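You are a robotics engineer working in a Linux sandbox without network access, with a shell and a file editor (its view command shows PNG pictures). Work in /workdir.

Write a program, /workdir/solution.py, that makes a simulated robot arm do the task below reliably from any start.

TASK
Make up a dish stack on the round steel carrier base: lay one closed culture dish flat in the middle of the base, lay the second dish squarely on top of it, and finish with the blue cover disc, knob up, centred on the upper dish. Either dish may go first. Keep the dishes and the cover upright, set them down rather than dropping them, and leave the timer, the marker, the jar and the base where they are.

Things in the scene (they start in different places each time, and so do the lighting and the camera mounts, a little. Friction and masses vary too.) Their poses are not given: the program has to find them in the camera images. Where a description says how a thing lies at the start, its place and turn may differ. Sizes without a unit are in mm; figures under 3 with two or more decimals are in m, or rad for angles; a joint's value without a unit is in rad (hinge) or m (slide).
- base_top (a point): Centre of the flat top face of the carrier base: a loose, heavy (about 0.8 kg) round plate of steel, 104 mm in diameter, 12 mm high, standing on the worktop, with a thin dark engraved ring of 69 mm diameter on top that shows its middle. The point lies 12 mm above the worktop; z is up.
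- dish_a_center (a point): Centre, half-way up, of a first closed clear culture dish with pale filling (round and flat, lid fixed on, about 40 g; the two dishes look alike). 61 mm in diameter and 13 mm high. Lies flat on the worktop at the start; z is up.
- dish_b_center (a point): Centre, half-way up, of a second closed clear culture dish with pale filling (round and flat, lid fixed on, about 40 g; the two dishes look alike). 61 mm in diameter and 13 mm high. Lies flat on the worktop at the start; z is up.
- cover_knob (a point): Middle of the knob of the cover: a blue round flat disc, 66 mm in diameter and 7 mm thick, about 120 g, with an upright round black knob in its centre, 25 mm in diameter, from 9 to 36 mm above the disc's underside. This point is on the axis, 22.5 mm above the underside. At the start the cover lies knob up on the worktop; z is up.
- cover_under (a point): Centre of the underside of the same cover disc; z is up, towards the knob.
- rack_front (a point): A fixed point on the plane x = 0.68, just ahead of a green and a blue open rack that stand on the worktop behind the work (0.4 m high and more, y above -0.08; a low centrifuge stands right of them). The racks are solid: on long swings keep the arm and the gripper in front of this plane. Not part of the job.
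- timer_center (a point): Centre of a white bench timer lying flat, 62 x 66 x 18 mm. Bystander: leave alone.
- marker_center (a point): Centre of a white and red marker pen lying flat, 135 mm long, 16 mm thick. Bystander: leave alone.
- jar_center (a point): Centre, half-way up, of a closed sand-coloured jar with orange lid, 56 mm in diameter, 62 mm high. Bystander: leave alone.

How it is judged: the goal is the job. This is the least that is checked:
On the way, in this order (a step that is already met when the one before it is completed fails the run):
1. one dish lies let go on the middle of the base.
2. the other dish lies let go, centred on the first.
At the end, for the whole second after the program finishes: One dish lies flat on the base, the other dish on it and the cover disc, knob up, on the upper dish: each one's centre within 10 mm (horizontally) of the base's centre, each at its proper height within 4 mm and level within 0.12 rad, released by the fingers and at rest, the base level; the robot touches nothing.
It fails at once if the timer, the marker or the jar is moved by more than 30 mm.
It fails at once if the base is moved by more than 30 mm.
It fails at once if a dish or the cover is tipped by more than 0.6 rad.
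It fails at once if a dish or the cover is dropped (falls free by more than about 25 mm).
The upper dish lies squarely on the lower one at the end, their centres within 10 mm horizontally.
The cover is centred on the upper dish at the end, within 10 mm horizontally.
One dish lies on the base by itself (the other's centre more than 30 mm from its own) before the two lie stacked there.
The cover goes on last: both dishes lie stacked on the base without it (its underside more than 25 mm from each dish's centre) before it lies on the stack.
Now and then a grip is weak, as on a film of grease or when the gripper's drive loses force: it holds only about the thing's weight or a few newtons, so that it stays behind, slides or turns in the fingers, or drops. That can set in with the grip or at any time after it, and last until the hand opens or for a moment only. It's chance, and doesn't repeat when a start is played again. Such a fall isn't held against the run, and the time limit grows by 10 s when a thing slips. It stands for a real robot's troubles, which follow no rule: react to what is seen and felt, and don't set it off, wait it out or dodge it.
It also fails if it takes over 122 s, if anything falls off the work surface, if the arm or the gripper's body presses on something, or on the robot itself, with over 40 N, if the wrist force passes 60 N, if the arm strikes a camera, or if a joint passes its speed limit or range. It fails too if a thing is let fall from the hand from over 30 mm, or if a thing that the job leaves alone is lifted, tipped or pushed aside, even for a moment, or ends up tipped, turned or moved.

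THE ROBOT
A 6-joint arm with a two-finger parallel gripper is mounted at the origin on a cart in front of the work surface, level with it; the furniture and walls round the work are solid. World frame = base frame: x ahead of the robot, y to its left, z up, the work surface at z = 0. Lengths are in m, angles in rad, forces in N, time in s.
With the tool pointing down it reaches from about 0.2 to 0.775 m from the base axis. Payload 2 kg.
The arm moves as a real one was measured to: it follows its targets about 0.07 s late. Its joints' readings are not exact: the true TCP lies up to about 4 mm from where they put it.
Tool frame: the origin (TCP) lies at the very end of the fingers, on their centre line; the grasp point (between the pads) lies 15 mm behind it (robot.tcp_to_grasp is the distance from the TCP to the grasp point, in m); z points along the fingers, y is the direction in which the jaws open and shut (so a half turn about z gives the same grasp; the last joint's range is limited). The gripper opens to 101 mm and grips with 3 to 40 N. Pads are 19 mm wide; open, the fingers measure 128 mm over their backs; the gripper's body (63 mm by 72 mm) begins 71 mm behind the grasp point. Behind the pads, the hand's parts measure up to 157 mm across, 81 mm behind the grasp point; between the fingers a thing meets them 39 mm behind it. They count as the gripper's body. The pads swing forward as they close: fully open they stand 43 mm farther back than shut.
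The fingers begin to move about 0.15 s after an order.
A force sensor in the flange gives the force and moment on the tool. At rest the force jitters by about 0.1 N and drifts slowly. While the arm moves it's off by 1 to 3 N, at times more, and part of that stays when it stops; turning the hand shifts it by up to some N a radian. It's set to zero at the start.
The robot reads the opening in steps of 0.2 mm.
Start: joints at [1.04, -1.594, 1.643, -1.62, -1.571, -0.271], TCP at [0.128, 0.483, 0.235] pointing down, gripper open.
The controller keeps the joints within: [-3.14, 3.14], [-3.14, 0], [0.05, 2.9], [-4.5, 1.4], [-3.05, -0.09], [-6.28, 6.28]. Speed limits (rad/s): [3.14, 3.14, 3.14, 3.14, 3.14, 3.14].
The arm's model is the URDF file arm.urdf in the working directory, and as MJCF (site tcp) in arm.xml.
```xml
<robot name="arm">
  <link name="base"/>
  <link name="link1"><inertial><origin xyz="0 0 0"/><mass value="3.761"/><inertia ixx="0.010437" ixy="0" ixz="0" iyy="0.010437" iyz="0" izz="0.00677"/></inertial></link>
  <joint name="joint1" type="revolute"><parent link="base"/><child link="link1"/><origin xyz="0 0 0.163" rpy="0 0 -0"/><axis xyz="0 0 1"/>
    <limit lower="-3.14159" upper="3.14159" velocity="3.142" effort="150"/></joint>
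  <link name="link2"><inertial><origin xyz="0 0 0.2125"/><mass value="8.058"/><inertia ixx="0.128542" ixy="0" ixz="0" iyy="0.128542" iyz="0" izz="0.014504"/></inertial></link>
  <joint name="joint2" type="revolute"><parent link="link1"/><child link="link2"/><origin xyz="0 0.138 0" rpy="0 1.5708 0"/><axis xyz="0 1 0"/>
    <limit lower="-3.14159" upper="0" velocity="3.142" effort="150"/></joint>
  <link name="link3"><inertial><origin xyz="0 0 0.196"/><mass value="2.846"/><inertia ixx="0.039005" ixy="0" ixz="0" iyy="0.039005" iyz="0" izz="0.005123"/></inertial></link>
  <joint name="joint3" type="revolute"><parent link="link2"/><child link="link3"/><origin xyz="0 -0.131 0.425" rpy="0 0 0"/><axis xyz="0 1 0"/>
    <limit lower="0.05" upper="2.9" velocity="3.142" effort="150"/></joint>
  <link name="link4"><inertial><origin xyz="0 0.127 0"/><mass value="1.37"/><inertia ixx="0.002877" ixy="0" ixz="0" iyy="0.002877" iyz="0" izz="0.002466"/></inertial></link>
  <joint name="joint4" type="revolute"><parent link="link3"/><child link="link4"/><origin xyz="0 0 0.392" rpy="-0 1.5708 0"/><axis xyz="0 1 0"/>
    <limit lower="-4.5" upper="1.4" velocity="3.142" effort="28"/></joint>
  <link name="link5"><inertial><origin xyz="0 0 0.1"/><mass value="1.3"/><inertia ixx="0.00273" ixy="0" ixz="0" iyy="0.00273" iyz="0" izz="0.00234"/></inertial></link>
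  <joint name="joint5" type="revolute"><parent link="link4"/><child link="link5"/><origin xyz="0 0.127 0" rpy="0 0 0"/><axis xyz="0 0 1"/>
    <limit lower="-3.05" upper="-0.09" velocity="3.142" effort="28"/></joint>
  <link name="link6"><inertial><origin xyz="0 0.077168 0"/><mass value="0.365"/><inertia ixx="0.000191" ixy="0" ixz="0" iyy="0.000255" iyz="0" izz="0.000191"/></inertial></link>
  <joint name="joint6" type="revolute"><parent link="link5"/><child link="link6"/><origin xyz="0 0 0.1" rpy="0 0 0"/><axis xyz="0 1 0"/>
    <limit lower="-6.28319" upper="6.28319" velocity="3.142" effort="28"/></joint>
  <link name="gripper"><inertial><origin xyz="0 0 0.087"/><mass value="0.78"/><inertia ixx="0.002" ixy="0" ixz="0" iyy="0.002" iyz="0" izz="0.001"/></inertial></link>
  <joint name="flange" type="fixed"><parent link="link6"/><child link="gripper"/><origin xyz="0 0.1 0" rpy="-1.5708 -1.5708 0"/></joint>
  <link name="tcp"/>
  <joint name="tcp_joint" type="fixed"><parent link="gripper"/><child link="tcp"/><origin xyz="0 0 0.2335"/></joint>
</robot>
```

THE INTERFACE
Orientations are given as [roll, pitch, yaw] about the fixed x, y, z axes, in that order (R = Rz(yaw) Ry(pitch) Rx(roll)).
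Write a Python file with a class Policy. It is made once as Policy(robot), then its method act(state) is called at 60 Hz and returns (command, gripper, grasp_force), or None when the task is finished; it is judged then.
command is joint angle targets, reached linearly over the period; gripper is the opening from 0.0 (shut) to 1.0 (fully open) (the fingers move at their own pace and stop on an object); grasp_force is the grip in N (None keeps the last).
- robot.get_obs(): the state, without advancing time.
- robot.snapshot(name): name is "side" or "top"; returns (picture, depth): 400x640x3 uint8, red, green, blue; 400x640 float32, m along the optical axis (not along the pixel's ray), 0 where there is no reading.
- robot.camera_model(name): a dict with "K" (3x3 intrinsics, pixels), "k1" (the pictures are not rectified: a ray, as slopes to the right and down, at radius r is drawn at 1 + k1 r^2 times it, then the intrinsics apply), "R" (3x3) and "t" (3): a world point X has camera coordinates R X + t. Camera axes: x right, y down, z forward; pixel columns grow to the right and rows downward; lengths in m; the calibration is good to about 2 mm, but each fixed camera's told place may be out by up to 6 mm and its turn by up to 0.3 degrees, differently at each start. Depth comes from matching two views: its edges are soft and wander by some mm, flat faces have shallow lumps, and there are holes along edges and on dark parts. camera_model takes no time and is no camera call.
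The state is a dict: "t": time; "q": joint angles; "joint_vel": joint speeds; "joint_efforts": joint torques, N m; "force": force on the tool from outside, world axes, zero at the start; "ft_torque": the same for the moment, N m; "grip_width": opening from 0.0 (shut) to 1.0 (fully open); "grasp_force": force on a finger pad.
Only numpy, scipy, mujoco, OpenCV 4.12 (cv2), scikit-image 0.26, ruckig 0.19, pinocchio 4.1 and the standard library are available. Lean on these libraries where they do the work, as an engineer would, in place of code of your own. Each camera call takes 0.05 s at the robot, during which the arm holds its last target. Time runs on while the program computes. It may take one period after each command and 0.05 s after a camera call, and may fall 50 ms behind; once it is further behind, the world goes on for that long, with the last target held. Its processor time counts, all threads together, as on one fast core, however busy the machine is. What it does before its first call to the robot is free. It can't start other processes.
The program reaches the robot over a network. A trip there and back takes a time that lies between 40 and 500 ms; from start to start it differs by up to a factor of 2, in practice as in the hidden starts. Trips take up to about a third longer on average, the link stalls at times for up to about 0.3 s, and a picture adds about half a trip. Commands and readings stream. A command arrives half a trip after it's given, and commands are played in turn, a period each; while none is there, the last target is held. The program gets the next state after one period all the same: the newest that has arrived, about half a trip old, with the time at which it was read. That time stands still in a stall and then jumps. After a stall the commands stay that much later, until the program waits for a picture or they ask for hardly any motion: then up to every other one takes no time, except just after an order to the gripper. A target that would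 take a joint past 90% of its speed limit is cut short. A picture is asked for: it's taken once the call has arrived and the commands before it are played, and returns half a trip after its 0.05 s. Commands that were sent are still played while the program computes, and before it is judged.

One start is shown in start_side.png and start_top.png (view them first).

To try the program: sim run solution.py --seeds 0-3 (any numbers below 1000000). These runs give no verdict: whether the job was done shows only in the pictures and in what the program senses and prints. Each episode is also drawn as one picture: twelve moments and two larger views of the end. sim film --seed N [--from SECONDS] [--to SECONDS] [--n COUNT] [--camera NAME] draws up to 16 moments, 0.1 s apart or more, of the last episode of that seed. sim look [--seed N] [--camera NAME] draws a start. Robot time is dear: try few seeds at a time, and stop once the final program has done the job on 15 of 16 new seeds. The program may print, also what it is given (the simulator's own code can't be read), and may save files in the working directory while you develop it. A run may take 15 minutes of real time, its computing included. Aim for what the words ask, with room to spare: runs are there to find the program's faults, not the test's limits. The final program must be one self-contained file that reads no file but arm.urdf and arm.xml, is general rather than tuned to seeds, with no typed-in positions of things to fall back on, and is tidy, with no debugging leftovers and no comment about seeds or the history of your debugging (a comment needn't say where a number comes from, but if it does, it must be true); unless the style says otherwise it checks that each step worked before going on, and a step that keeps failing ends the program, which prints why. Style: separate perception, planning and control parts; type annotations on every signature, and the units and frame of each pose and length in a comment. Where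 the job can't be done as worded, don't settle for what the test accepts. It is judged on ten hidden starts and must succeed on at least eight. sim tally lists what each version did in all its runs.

View /workdir/start_side.png

View /workdir/start_top.png

```bash
cd /workdir; ls -la; cat arm.xml; sim --help; nproc
```

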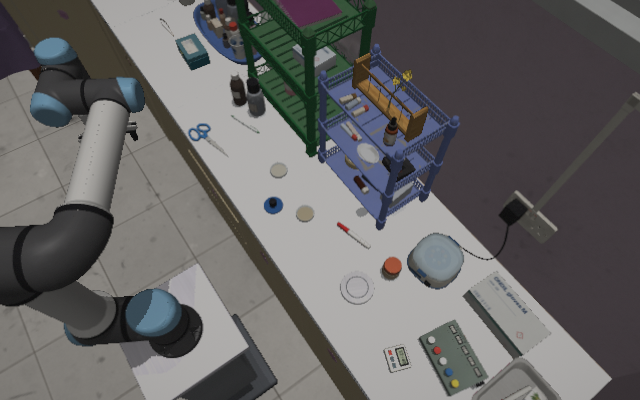

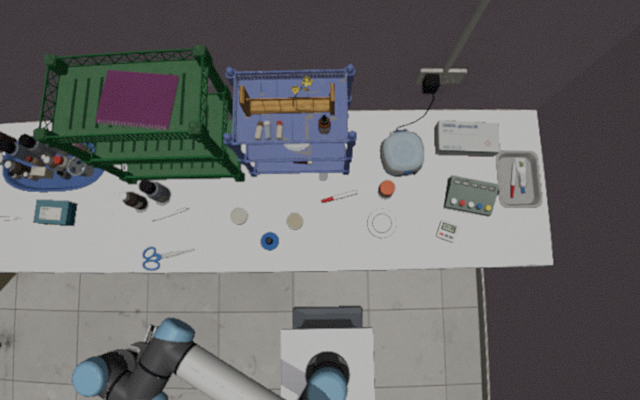

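```text
total 720
drwxr-xr-x  3 agent agent   4096 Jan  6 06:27 .
drwxr-xr-x 23 root  root    4096 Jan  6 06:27 ..
-rw-r--r--  1 agent agent   2854 Jan  1  1970 arm.urdf
-rw-r--r--  1 agent agent   1909 Jan  1  1970 arm.xml
drwxr-xr-x  2 agent agent   4096 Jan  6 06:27 pics
-rw-r--r--  1 agent agent 310203 Jan  1  1970 start_side.png
-rw-r--r--  1 agent agent 405332 Jan  1  1970 start_top.png
<mujoco model="arm">
  <compiler angle="radian" eulerseq="XYZ"/>
  <worldbody>
    <body name="link1" pos="0 0 0.163" euler="0 0 -0">
      <joint name="joint1" axis="0 0 1" range="-3.14159 3.14159" armature="2.91"/>
      <inertial pos="0 0 0" mass="3.761" fullinertia="0.010437 0.010437 0.00677 0 0 0"/>
      <body name="link2" pos="0 0.138 0" euler="0 1.5708 0">
        <joint name="joint2" axis="0 1 0" range="-3.14159 0" armature="2.91"/>
        <inertial pos="0 0 0.2125" mass="8.058" fullinertia="0.128542 0.128542 0.014504 0 0 0"/>
        <body name="link3" pos="0 -0.131 0.425" euler="0 0 0">
          <joint name="joint3" axis="0 1 0" range="0.05 2.9" armature="2.58"/>
          <inertial pos="0 0 0.196" mass="2.846" fullinertia="0.039005 0.039005 0.005123 0 0 0"/>
          <body name="link4" pos="0 0 0.392" euler="-0 1.5708 0">
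            <joint name="joint4" axis="0 1 0" range="-4.5 1.4" armature="0.302"/>
            <inertial pos="0 0.127 0" mass="1.37" fullinertia="0.002877 0.002877 0.002466 0 0 0"/>
            <body name="link5" pos="0 0.127 0" euler="0 0 0">
              <joint name="joint5" axis="0 0 1" range="-3.05 -0.09" armature="0.297"/>
              <inertial pos="0 0 0.1" mass="1.3" fullinertia="0.00273 0.00273 0.00234 0 0 0"/>
              <body name="link6" pos="0 0 0.1" euler="0 0 0">
                <joint name="joint6" axis="0 1 0" range="-6.28319 6.28319" armature="0.292"/>
                <inertial pos="0 0.077168 0" mass="0.365" fullinertia="0.000191 0.000255 0.000191 0 0 0"/>
                <body name="gripper" pos="0 0.1 0" euler="-1.5708 -1.5708 0">
                  <inertial pos="0 0 0.087" mass="0.78" diaginertia="0.002 0.002 0.001"/>
                  <site name="tcp" pos="0 0 0.2335"/>
                </body>
              </body>
            </body>
          </body>
        </body>
      </body>
    </body>
  </worldbody>
</mujoco>usage: sim [-h] {run,look,film,tally} ...

positional arguments:
  {run,look,film,tally}

options:
  -h, --help            show this help message and exit
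4
```

```bash
cd /workdir; for c in run look film tally; do sim $c --help; done; ls pics; python -V; which sim
```

```text
usage: sim run [-h] [--seeds SEEDS] [--film] program

positional arguments:
  program

options:
  -h, --help     show this help message and exit
  --seeds SEEDS
  --film
usage: sim look [-h] [--seed SEED] [--camera CAMERA]

options:
  -h, --help       show this help message and exit
  --seed SEED
  --camera CAMERA
usage: sim film [-h] [--seed SEED] [--from START] [--to STOP] [--n N]
                [--camera CAMERA]

options:
  -h, --help       show this help message and exit
  --seed SEED
  --from START
  --to STOP
  --n N
  --camera CAMERA
usage: sim tally [-h] [program]

positional arguments:
  program

options:
  -h, --help  show this help message and exit
Python 3.13.15
/bin/sim
```

```bash
cd /workdir; mkdir -p data; cat > cap.py <<'E'
import numpy as np, pickle, time, os
class Policy:
    def __init__(s, robot):
        s.r=robot; s.n=0
    def act(s, st):
        r=s.r
        d={'st':st,'cam':{n:r.camera_model(n) for n in('top','side')}}
        print(st, r.tcp_to_grasp, [a for a in dir(r) if a[0]!='_'])
        for n in('top','side'):
            d[n]=[r.snapshot(n) for i in range(4)]
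            print(r.get_obs()['t'])
        k=len(os.listdir('data'))
        pickle.dump(d,open(f'data/c{k}_{os.getpid()}.pk','wb'))
        print(d['cam'])
        return None
E
sim run cap.py --seeds 0-5; ls data pics
```

```text
seed 0: ran (4.23 s)
  peaks (forces smoothed over 0.04 s; joint_speed as a share of its limit): {'wrist_N': 0.02, 'joint_speed': 0.0}
  printed:
    {'t': 0.0, 'q': array([ 1.03968 , -1.593912,  1.643448, -1.620288, -1.5708  , -0.271356]), 'joint_vel': array([ 0.00038014, -0.00059403, -0.00197294,  0.000755  , -0.00140053,
            0.00039633]), 'joint_efforts': array([ 3.93208572e-03, -2.16813591e+01, -2.25086918e+01, -2.40089497e+00,
           -2.77373436e-03,  1.89763807e-03]), 'force': array([0., 0., 0.]), 'ft_torque': array([-4.13250330e-05, -5.81456416e-04,  3.51729033e-04]), 'grasp_force': 0.0, 'grip_width': 0.999404761904762} 0.015 ['IKError', 'camera_model', 'get_obs', 'snapshot', 'tcp_to_grasp']
    1.3583
    2.825
    {'top': {'K': array([[409.04003717,   0.        , 325.5363515 ],
           [  0.        , 409.04003717, 204.65528277],
           [  0.        ,   0.        ,   1.        ]]), 'k1': -0.09868691554030233, 'R': array([[ 0.00262511, -0.99999433,  0.00210836],
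           [-0.98873543, -0.00291106, -0.14964551],
           [ 0.14965079, -0.00169177, -0.98873747]]), 't': array([0.02423504, 0.56945106, 1.36660493])}, 'side': {'K': array([[433.34749545,   0.        , 325.34342997],
           [  0.        , 433.34749545, 207.04843188],
           [  0.        ,   0.        ,   1.        ]]), 'k1': 0.01951508765646608, 'R': array([[ 0.78810063, -0.61539355, -0.01371766],
           [-0.54575564, -0.68826514, -0.47795594],
           [ 0.28468962,  0.38416387, -0.87827669]]), 't': array([-0.42036287,  0.35562531,  1.27846586])}}
seed 1: ran (4.76 s)
  peaks (forces smoothed over 0.04 s; joint_speed as a share of its limit): {'wrist_N': 0.02, 'joint_speed': 0.0}
  printed:
    {'t': 0.0, 'q': array([ 1.039704, -1.593888,  1.6434  , -1.620324, -1.570788, -0.271284]), 'joint_vel': array([-5.23541120e-04,  4.30026735e-05, -1.78019615e-03,  1.24448982e-03,
            1.11413633e-03,  1.53657147e-03]), 'joint_efforts': array([ 4.97325499e-03, -2.16876551e+01, -2.25063155e+01, -2.40018195e+00,
            2.53183250e-03,  4.44821802e-03]), 'force': array([0., 0., 0.]), 'ft_torque': array([0.00673941, 0.00449268, 0.00253948]), 'grasp_force': 0.0, 'grip_width': 0.999404761904762} 0.015 ['IKError', 'camera_model', 'get_obs', 'snapshot', 'tcp_to_grasp']
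    1.6083
    3.3333
    {'top': {'K': array([[409.04003717,   0.        , 325.5363515 ],
           [  0.        , 409.04003717, 204.65528277],
           [  0.        ,   0.        ,   1.        ]]), 'k1': -0.09868691554030233, 'R': array([[-0.01917166, -0.99980724,  0.00423445],
           [-0.99193489,  0.01848963, -0.12539264],
           [ 0.12529018, -0.00660428, -0.99209816]]), 't': array([0.01831531, 0.53457153, 1.3758121 ])}, 'side': {'K': array([[433.34749545,   0.        , 325.34342997],
           [  0.        , 433.34749545, 207.04843188],
           [  0.        ,   0.        ,   1.        ]]), 'k1': 0.01951508765646608, 'R': array([[ 0.8013549 , -0.59816925, -0.00488665],
           [-0.53495022, -0.71295817, -0.45334193],
           [ 0.26769123,  0.36590189, -0.89132329]]), 't': array([-0.43615925,  0.33321328,  1.30292564])}}
seed 2: ran (3.94 s)
  peaks (forces smoothed over 0.04 s; joint_speed as a share of its limit): {'wrist_N': 0.02, 'joint_speed': 0.0}
  printed:
    {'t': 0.0, 'q': array([ 1.03974 , -1.593888,  1.643424, -1.620288, -1.570824, -0.27126 ]), 'joint_vel': array([-0.0006865 , -0.0007729 ,  0.00016674,  0.00177037,  0.00048093,
           -0.00056457]), 'joint_efforts': array([ 3.94933377e-03, -2.16918873e+01, -2.25088794e+01, -2.40099069e+00,
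           -2.33807615e-03, -3.48137283e-03]), 'force': array([0., 0., 0.]), 'ft_torque': array([-0.00010346,  0.00097909,  0.00073832]), 'grasp_force': 0.0, 'grip_width': 0.999404761904762} 0.015 ['IKError', 'camera_model', 'get_obs', 'snapshot', 'tcp_to_grasp']
    1.225
    2.55
    {'top': {'K': array([[409.04003717,   0.        , 325.5363515 ],
           [  0.        , 409.04003717, 204.65528277],
           [  0.        ,   0.        ,   1.        ]]), 'k1': -0.09868691554030233, 'R': array([[-0.02916713, -0.99954932, -0.00710245],
           [-0.98890935,  0.02989039, -0.1454815 ],
           [ 0.14562822,  0.0027804 , -0.98933548]]), 't': array([0.03040822, 0.55290211, 1.39498728])}, 'side': {'K': array([[433.34749545,   0.        , 325.34342997],
           [  0.        , 433.34749545, 207.04843188],
           [  0.        ,   0.        ,   1.        ]]), 'k1': 0.01951508765646608, 'R': array([[ 0.80791769, -0.58922226, -0.00928121],
           [-0.51727183, -0.70154115, -0.4901733 ],
           [ 0.28230987,  0.40082059, -0.87157558]]), 't': array([-0.43422799,  0.38069134,  1.28820574])}}
seed 3: ran (4.69 s)
  peaks (forces smoothed over 0.04 s; joint_speed as a share of its limit): {'wrist_N': 0.02, 'joint_speed': 0.0}
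  printed:
    {'t': 0.0, 'q': array([ 1.039716, -1.593888,  1.6434  , -1.6203  , -1.570752, -0.271296]), 'joint_vel': array([-0.00090171,  0.00046557, -0.00052126,  0.00203051, -0.00056906,
           -0.00025768]), 'joint_efforts': array([-6.91559078e-05, -2.16989978e+01, -2.25099611e+01, -2.39560415e+00,
           -7.24159034e-05, -7.11394255e-04]), 'force': array([0., 0., 0.]), 'ft_torque': array([-0.00530556,  0.000831  ,  0.00404456]), 'grasp_force': 0.0, 'grip_width': 0.999404761904762} 0.015 ['IKError', 'camera_model', 'get_obs', 'snapshot', 'tcp_to_grasp']
    1.575
    3.2667
    {'top': {'K': array([[409.04003717,   0.        , 325.5363515 ],
           [  0.        , 409.04003717, 204.65528277],
           [  0.        ,   0.        ,   1.        ]]), 'k1': -0.09868691554030233, 'R': array([[-0.01240964, -0.99991354, -0.00434965],
           [-0.99109417,  0.01287673, -0.13253883],
           [ 0.13258338,  0.00266615, -0.99116827]]), 't': array([0.02035865, 0.54936485, 1.39510074])}, 'side': {'K': array([[433.34749545,   0.        , 325.34342997],
           [  0.        , 433.34749545, 207.04843188],
           [  0.        ,   0.        ,   1.        ]]), 'k1': 0.01951508765646608, 'R': array([[ 0.82049682, -0.57139534,  0.01709779],
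           [-0.49296287, -0.72238183, -0.48492484],
           [ 0.28943493,  0.38945071, -0.87438868]]), 't': array([-0.4444092 ,  0.34410049,  1.28956204])}}
seed 4: ran (3.8 s)
  peaks (forces smoothed over 0.04 s; joint_speed as a share of its limit): {'wrist_N': 0.02, 'joint_speed': 0.0}
  printed:
    {'t': 0.0, 'q': array([ 1.039716, -1.593888,  1.643412, -1.620276, -1.570788, -0.271308]), 'joint_vel': array([-0.00041616,  0.00012209, -0.00103597,  0.00071556, -0.00091405,
            0.00070718]), 'joint_efforts': array([ 3.11201259e-03, -2.16956125e+01, -2.25099826e+01, -2.39908669e+00,
           -6.63189775e-03, -2.65022097e-03]), 'force': array([0., 0., 0.]), 'ft_torque': array([ 0.00094117, -0.00176029,  0.00823731]), 'grasp_force': 0.0, 'grip_width': 0.999404761904762} 0.015 ['IKError', 'camera_model', 'get_obs', 'snapshot', 'tcp_to_grasp']
    1.175
    2.4083
    {'top': {'K': array([[409.04003717,   0.        , 325.5363515 ],
           [  0.        , 409.04003717, 204.65528277],
           [  0.        ,   0.        ,   1.        ]]), 'k1': -0.09868691554030233, 'R': array([[-0.03266447, -0.99945814,  0.00405709],
           [-0.98792152,  0.0316717 , -0.1516838 ],
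           [ 0.15147311, -0.00896275, -0.98842074]]), 't': array([0.0216898 , 0.57225343, 1.35749741])}, 'side': {'K': array([[433.34749545,   0.        , 325.34342997],
           [  0.        , 433.34749545, 207.04843188],
           [  0.        ,   0.        ,   1.        ]]), 'k1': 0.01951508765646608, 'R': array([[ 0.7985855 , -0.60182295,  0.00838656],
           [-0.52709189, -0.7060128 , -0.47299055],
           [ 0.29057759,  0.37330291, -0.88102758]]), 't': array([-0.44535139,  0.35639844,  1.2922526 ])}}
seed 5: ran (3.64 s)
  peaks (forces smoothed over 0.04 s; joint_speed as a share of its limit): {'wrist_N': 0.02, 'joint_speed': 0.0}
  printed:
    {'t': 0.0, 'q': array([ 1.039716, -1.593912,  1.643412, -1.620336, -1.570776, -0.271344]), 'joint_vel': array([ 8.17621097e-05,  1.19180817e-03, -1.30137267e-03,  1.32512616e-04,
            9.18571619e-05,  3.75783275e-04]), 'joint_efforts': array([ 3.58692578e-03, -2.17044122e+01, -2.25147916e+01, -2.39687375e+00,
           -7.92052966e-03,  2.21241612e-03]), 'force': array([0., 0., 0.]), 'ft_torque': array([-0.00792751, -0.00278819, -0.00067633]), 'grasp_force': 0.0, 'grip_width': 0.999404761904762} 0.015 ['IKError', 'camera_model', 'get_obs', 'snapshot', 'tcp_to_grasp']
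    1.0833
    2.2667
    {'top': {'K': array([[409.04003717,   0.        , 325.5363515 ],
           [  0.        , 409.04003717, 204.65528277],
           [  0.        ,   0.        ,   1.        ]]), 'k1': -0.09868691554030233, 'R': array([[-0.01970864, -0.99980519,  0.0010753 ],
           [-0.98738951,  0.0192949 , -0.15712946],
           [ 0.1570781 , -0.00415855, -0.98757743]]), 't': array([0.02093317, 0.55948867, 1.38785142])}, 'side': {'K': array([[433.34749545,   0.        , 325.34342997],
           [  0.        , 433.34749545, 207.04843188],
           [  0.        ,   0.        ,   1.        ]]), 'k1': 0.01951508765646608, 'R': array([[ 0.83011439, -0.5574927 , -0.01058295],
           [-0.49263331, -0.72438291, -0.48226738],
           [ 0.26119443,  0.4055506 , -0.87596015]]), 't': array([-0.42842913,  0.3490289 ,  1.2926903 ])}}
6 run
data:
c0_940.pk
c1_942.pk
c2_941.pk
c3_937.pk
c4_973.pk
c5_976.pk

pics:
```

```bash
cd /workdir; cat > viz.py <<'E'
import numpy as np, pickle, glob, cv2
def proj(c,X):
    P=X@c['R'].T+c['t']; s=P[...,:2]/P[...,2:]
    s=s*(1+c['k1']*(s**2).sum(-1,keepdims=True))
    return s*np.diag(c['K'])[:2]+c['K'][:2,2]
def cloud(c,d):
    v,u=np.mgrid[:400,:640]; s=(np.stack([u,v],-1)-c['K'][:2,2])/np.diag(c['K'])[:2]; r=s.copy()
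    for i in range(10): r=s/(1+c['k1']*(r**2).sum(-1,keepdims=True))
    P=np.concatenate([r,np.ones((400,640,1))],-1)*d[...,None]
    return (P-c['t'])@c['R']
def ortho(c,im,z=0.012,res=.001,xr=(.3,.75),yr=(-.55,.55)):
    x=np.arange(xr[1],xr[0],-res); y=np.arange(yr[1],yr[0],-res)
    X=np.stack(list(np.meshgrid(x,y,indexing='ij'))+[np.full((len(x),len(y)),z)],-1)
    p=proj(c,X).astype('f4')
    return cv2.remap(im,p[...,0],p[...,1],cv2.INTER_CUBIC)
if __name__=='__main__':
  rows=[]
  for f in sorted(glob.glob('data/c*.pk')):
    d=pickle.load(open(f,'rb'))
    rows.append(np.hstack([ortho(d['cam'][n],d[n][0][0],res=.00125) for n in('top','side')]))
  cv2.imwrite('o.png',np.vstack(rows)[...,::-1])
  d=pickle.load(open(sorted(glob.glob('data/c*.pk'))[0],'rb'))
  rows=[]
  for n in('top','side'):
    c=d['cam'][n]
    rows.append(ortho(c,d[n][0][0],res=.0007)[...,::-1][:550])
    z=cloud(c,d[n][0][1])[...,2].astype('f4'); z[d[n][0][1]==0]=-1
    rows.append(cv2.applyColorMap(np.clip((ortho(c,z,res=.0007)+.015)/.05*255,0,255).astype('u1'),cv2.COLORMAP_JET)[:550])
    print(np.std(np.array([a[0] for a in d[n]],float),0).mean(), np.median(np.std([a[1] for a in d[n]],0)))
  cv2.imwrite('h.png',np.vstack(rows))
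E
python viz.py
```

View /workdir/o.png

View /workdir/h.png

```text
1.643553656032655 0.0029968345
0.3843271327423241 0.0028660386
```

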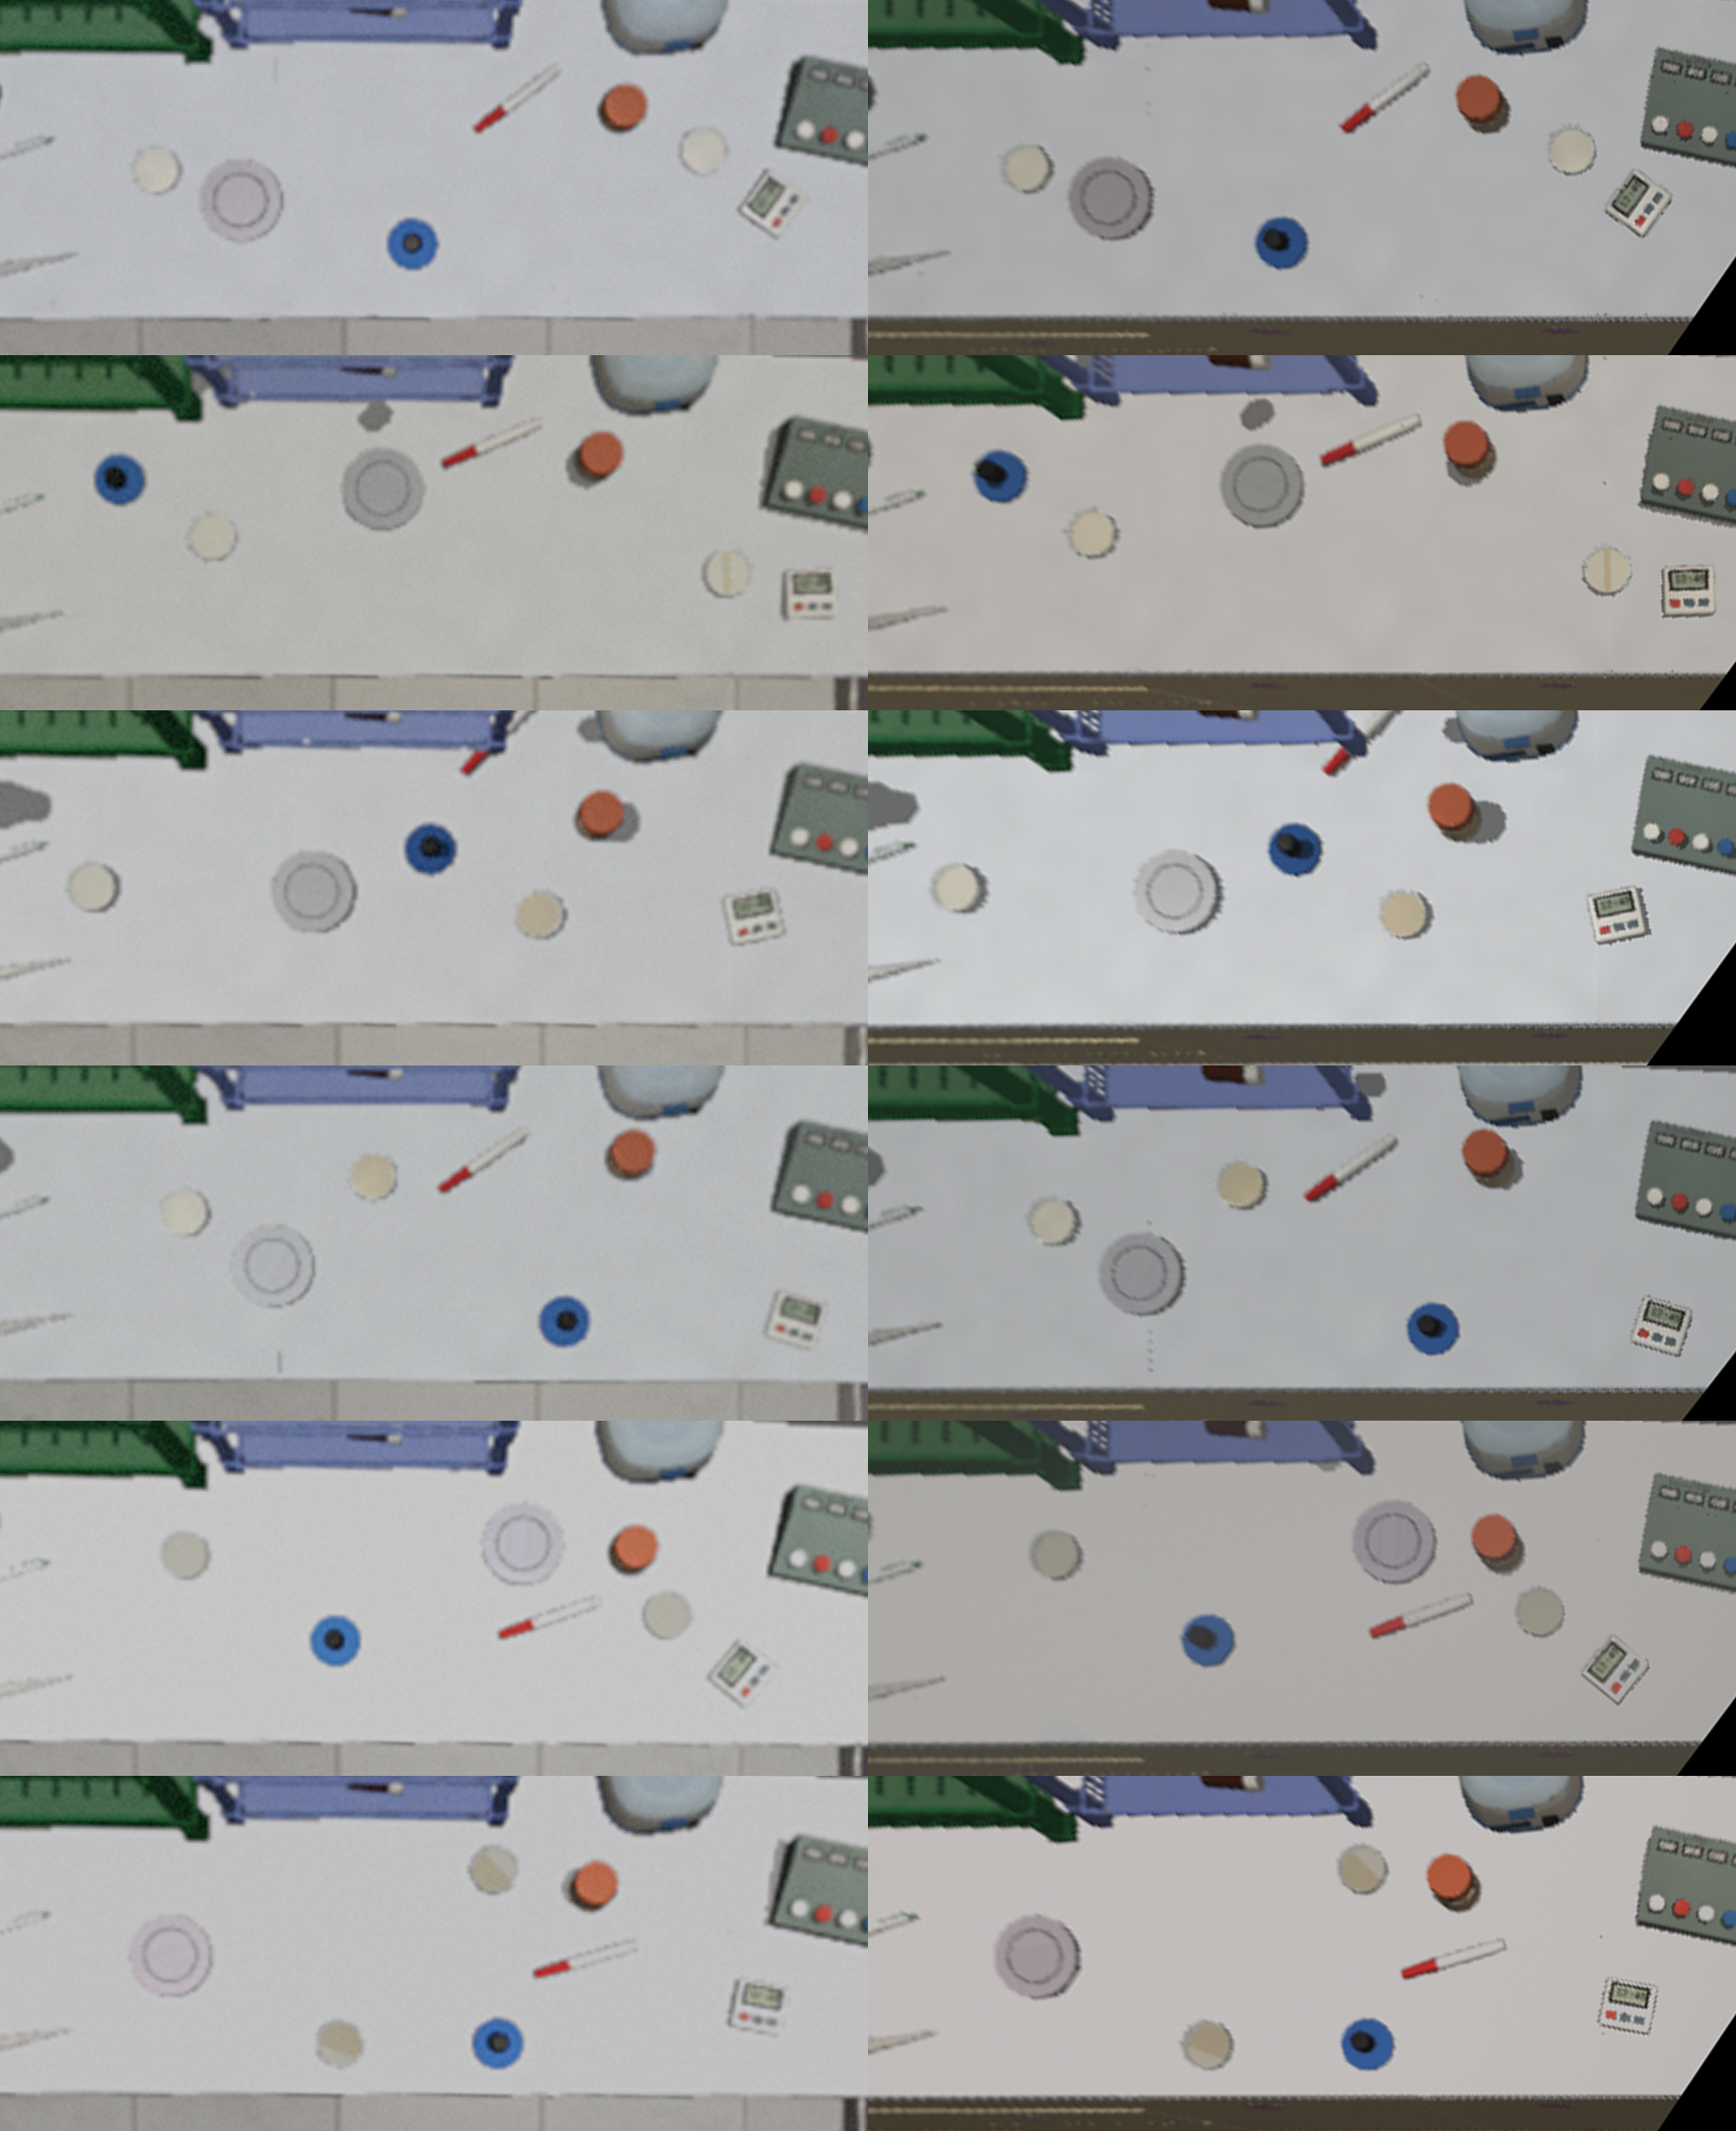

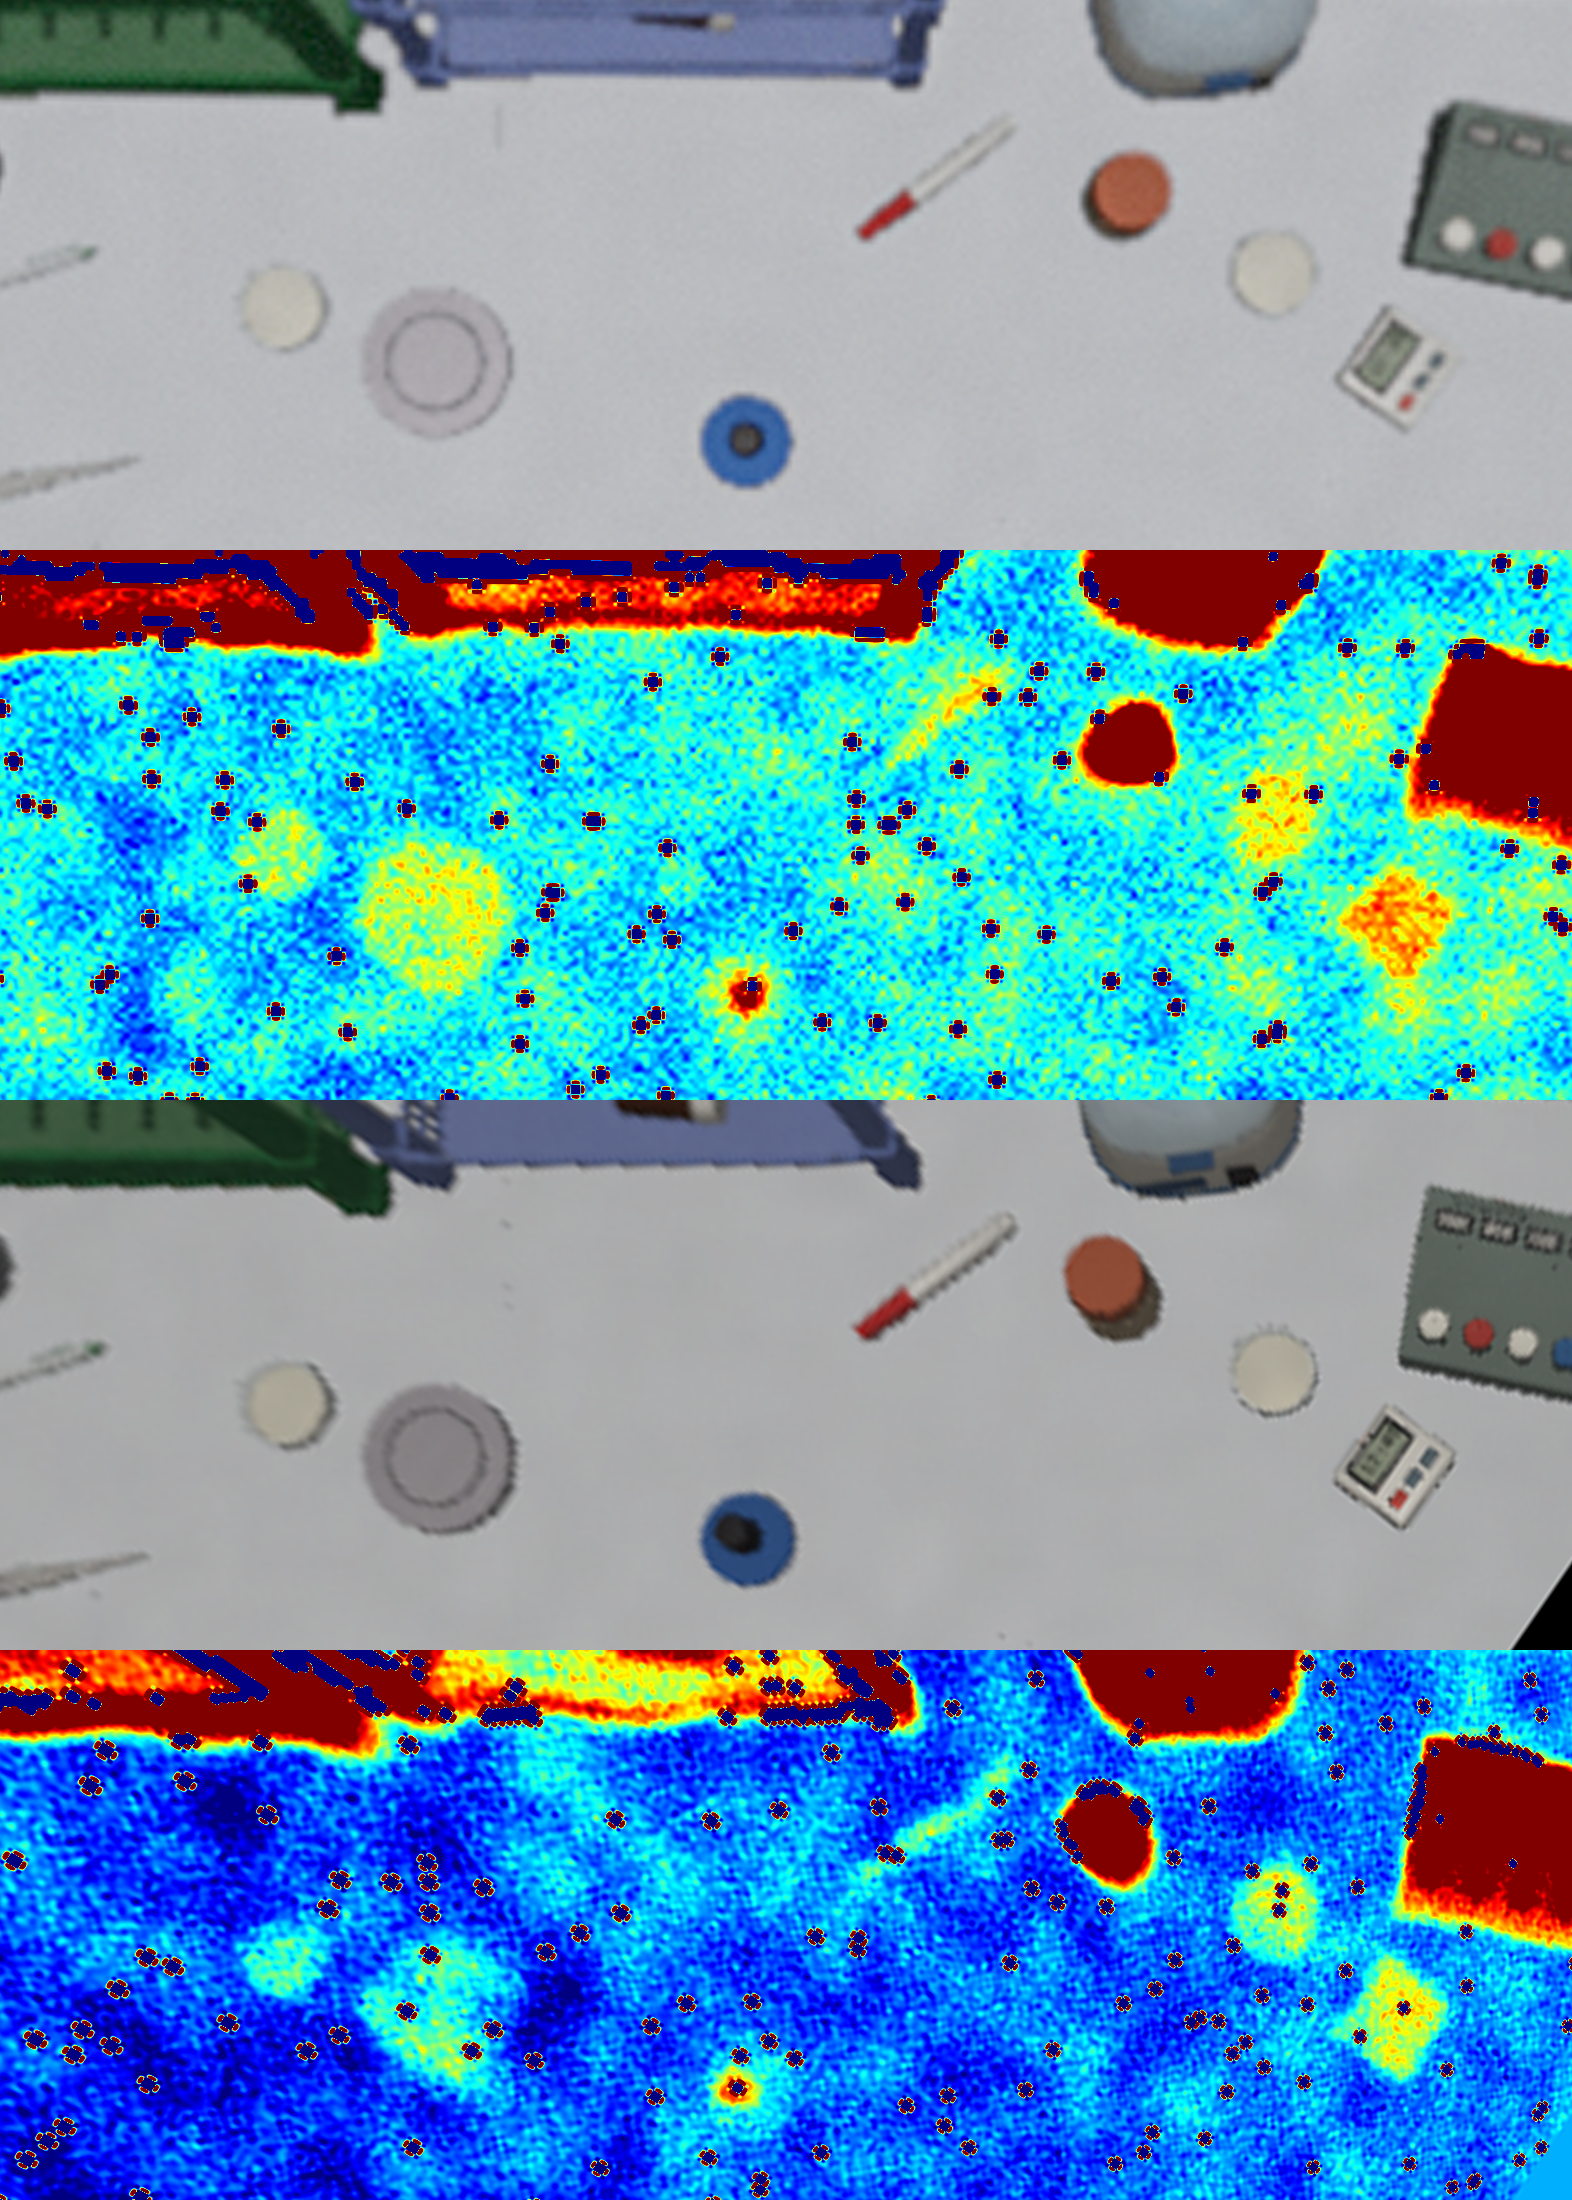

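```bash
cd /workdir; cat > viz2.py <<'E'
from viz import *
rows=[]
for f in sorted(glob.glob('data/c*.pk')):
    d=pickle.load(open(f,'rb')); r=[]
    print(f, d['cam']['top']['t'], -d['cam']['top']['R'].T@d['cam']['top']['t'], -d['cam']['side']['R'].T@d['cam']['side']['t'])
    for n in('top','side'):
        o=ortho(d['cam'][n],d[n][0][0].astype('f4'),res=.00125)
        L=np.log(np.maximum(o,1)+4); L-=np.median(L.reshape(-1,3),0)
        a=np.stack([(L[...,0]-L[...,1])*600+128,(L[...,1]-L[...,2])*600+128,(L[...,1]-L[...,2])*600+128],-1)
        r.append(np.clip(a,0,255).astype('u1'))
    rows.append(np.hstack(r))
cv2.imwrite('o.png',np.vstack(rows)[...,::-1])
E
python viz2.py
```

View /workdir/o.png

```text
data/c0_940.pk [0.02035865 0.54936485 1.39510074] [0.35975777 0.00956331 1.45568031] [ 0.1610208  -0.50758226  1.30203974]
data/c1_942.pk [0.01831531 0.53457153 1.3758121 ] [0.35823554 0.017514   1.43189444] [ 0.17898911 -0.50007288  1.31025616]
data/c2_941.pk [0.03040822 0.55290211 1.39498728] [0.34450746 0.00998943 1.46076341] [ 0.18406818 -0.50512553  1.30534324]
data/c3_937.pk [0.02423504 0.56945106 1.36660493] [0.35845931 0.02820459 1.43637819] [ 0.16140681 -0.50506448  1.2870536 ]
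data/c4_973.pk [0.0216898  0.57225343 1.35749741] [0.36042561 0.01572073 1.42849217] [ 0.16800624 -0.49880248  1.31081825]
data/c5_976.pk [0.02093317 0.55948867 1.38785142] [0.33484474 0.01590525 1.45850038] [ 0.18994494 -0.51026687  1.29613639]
```

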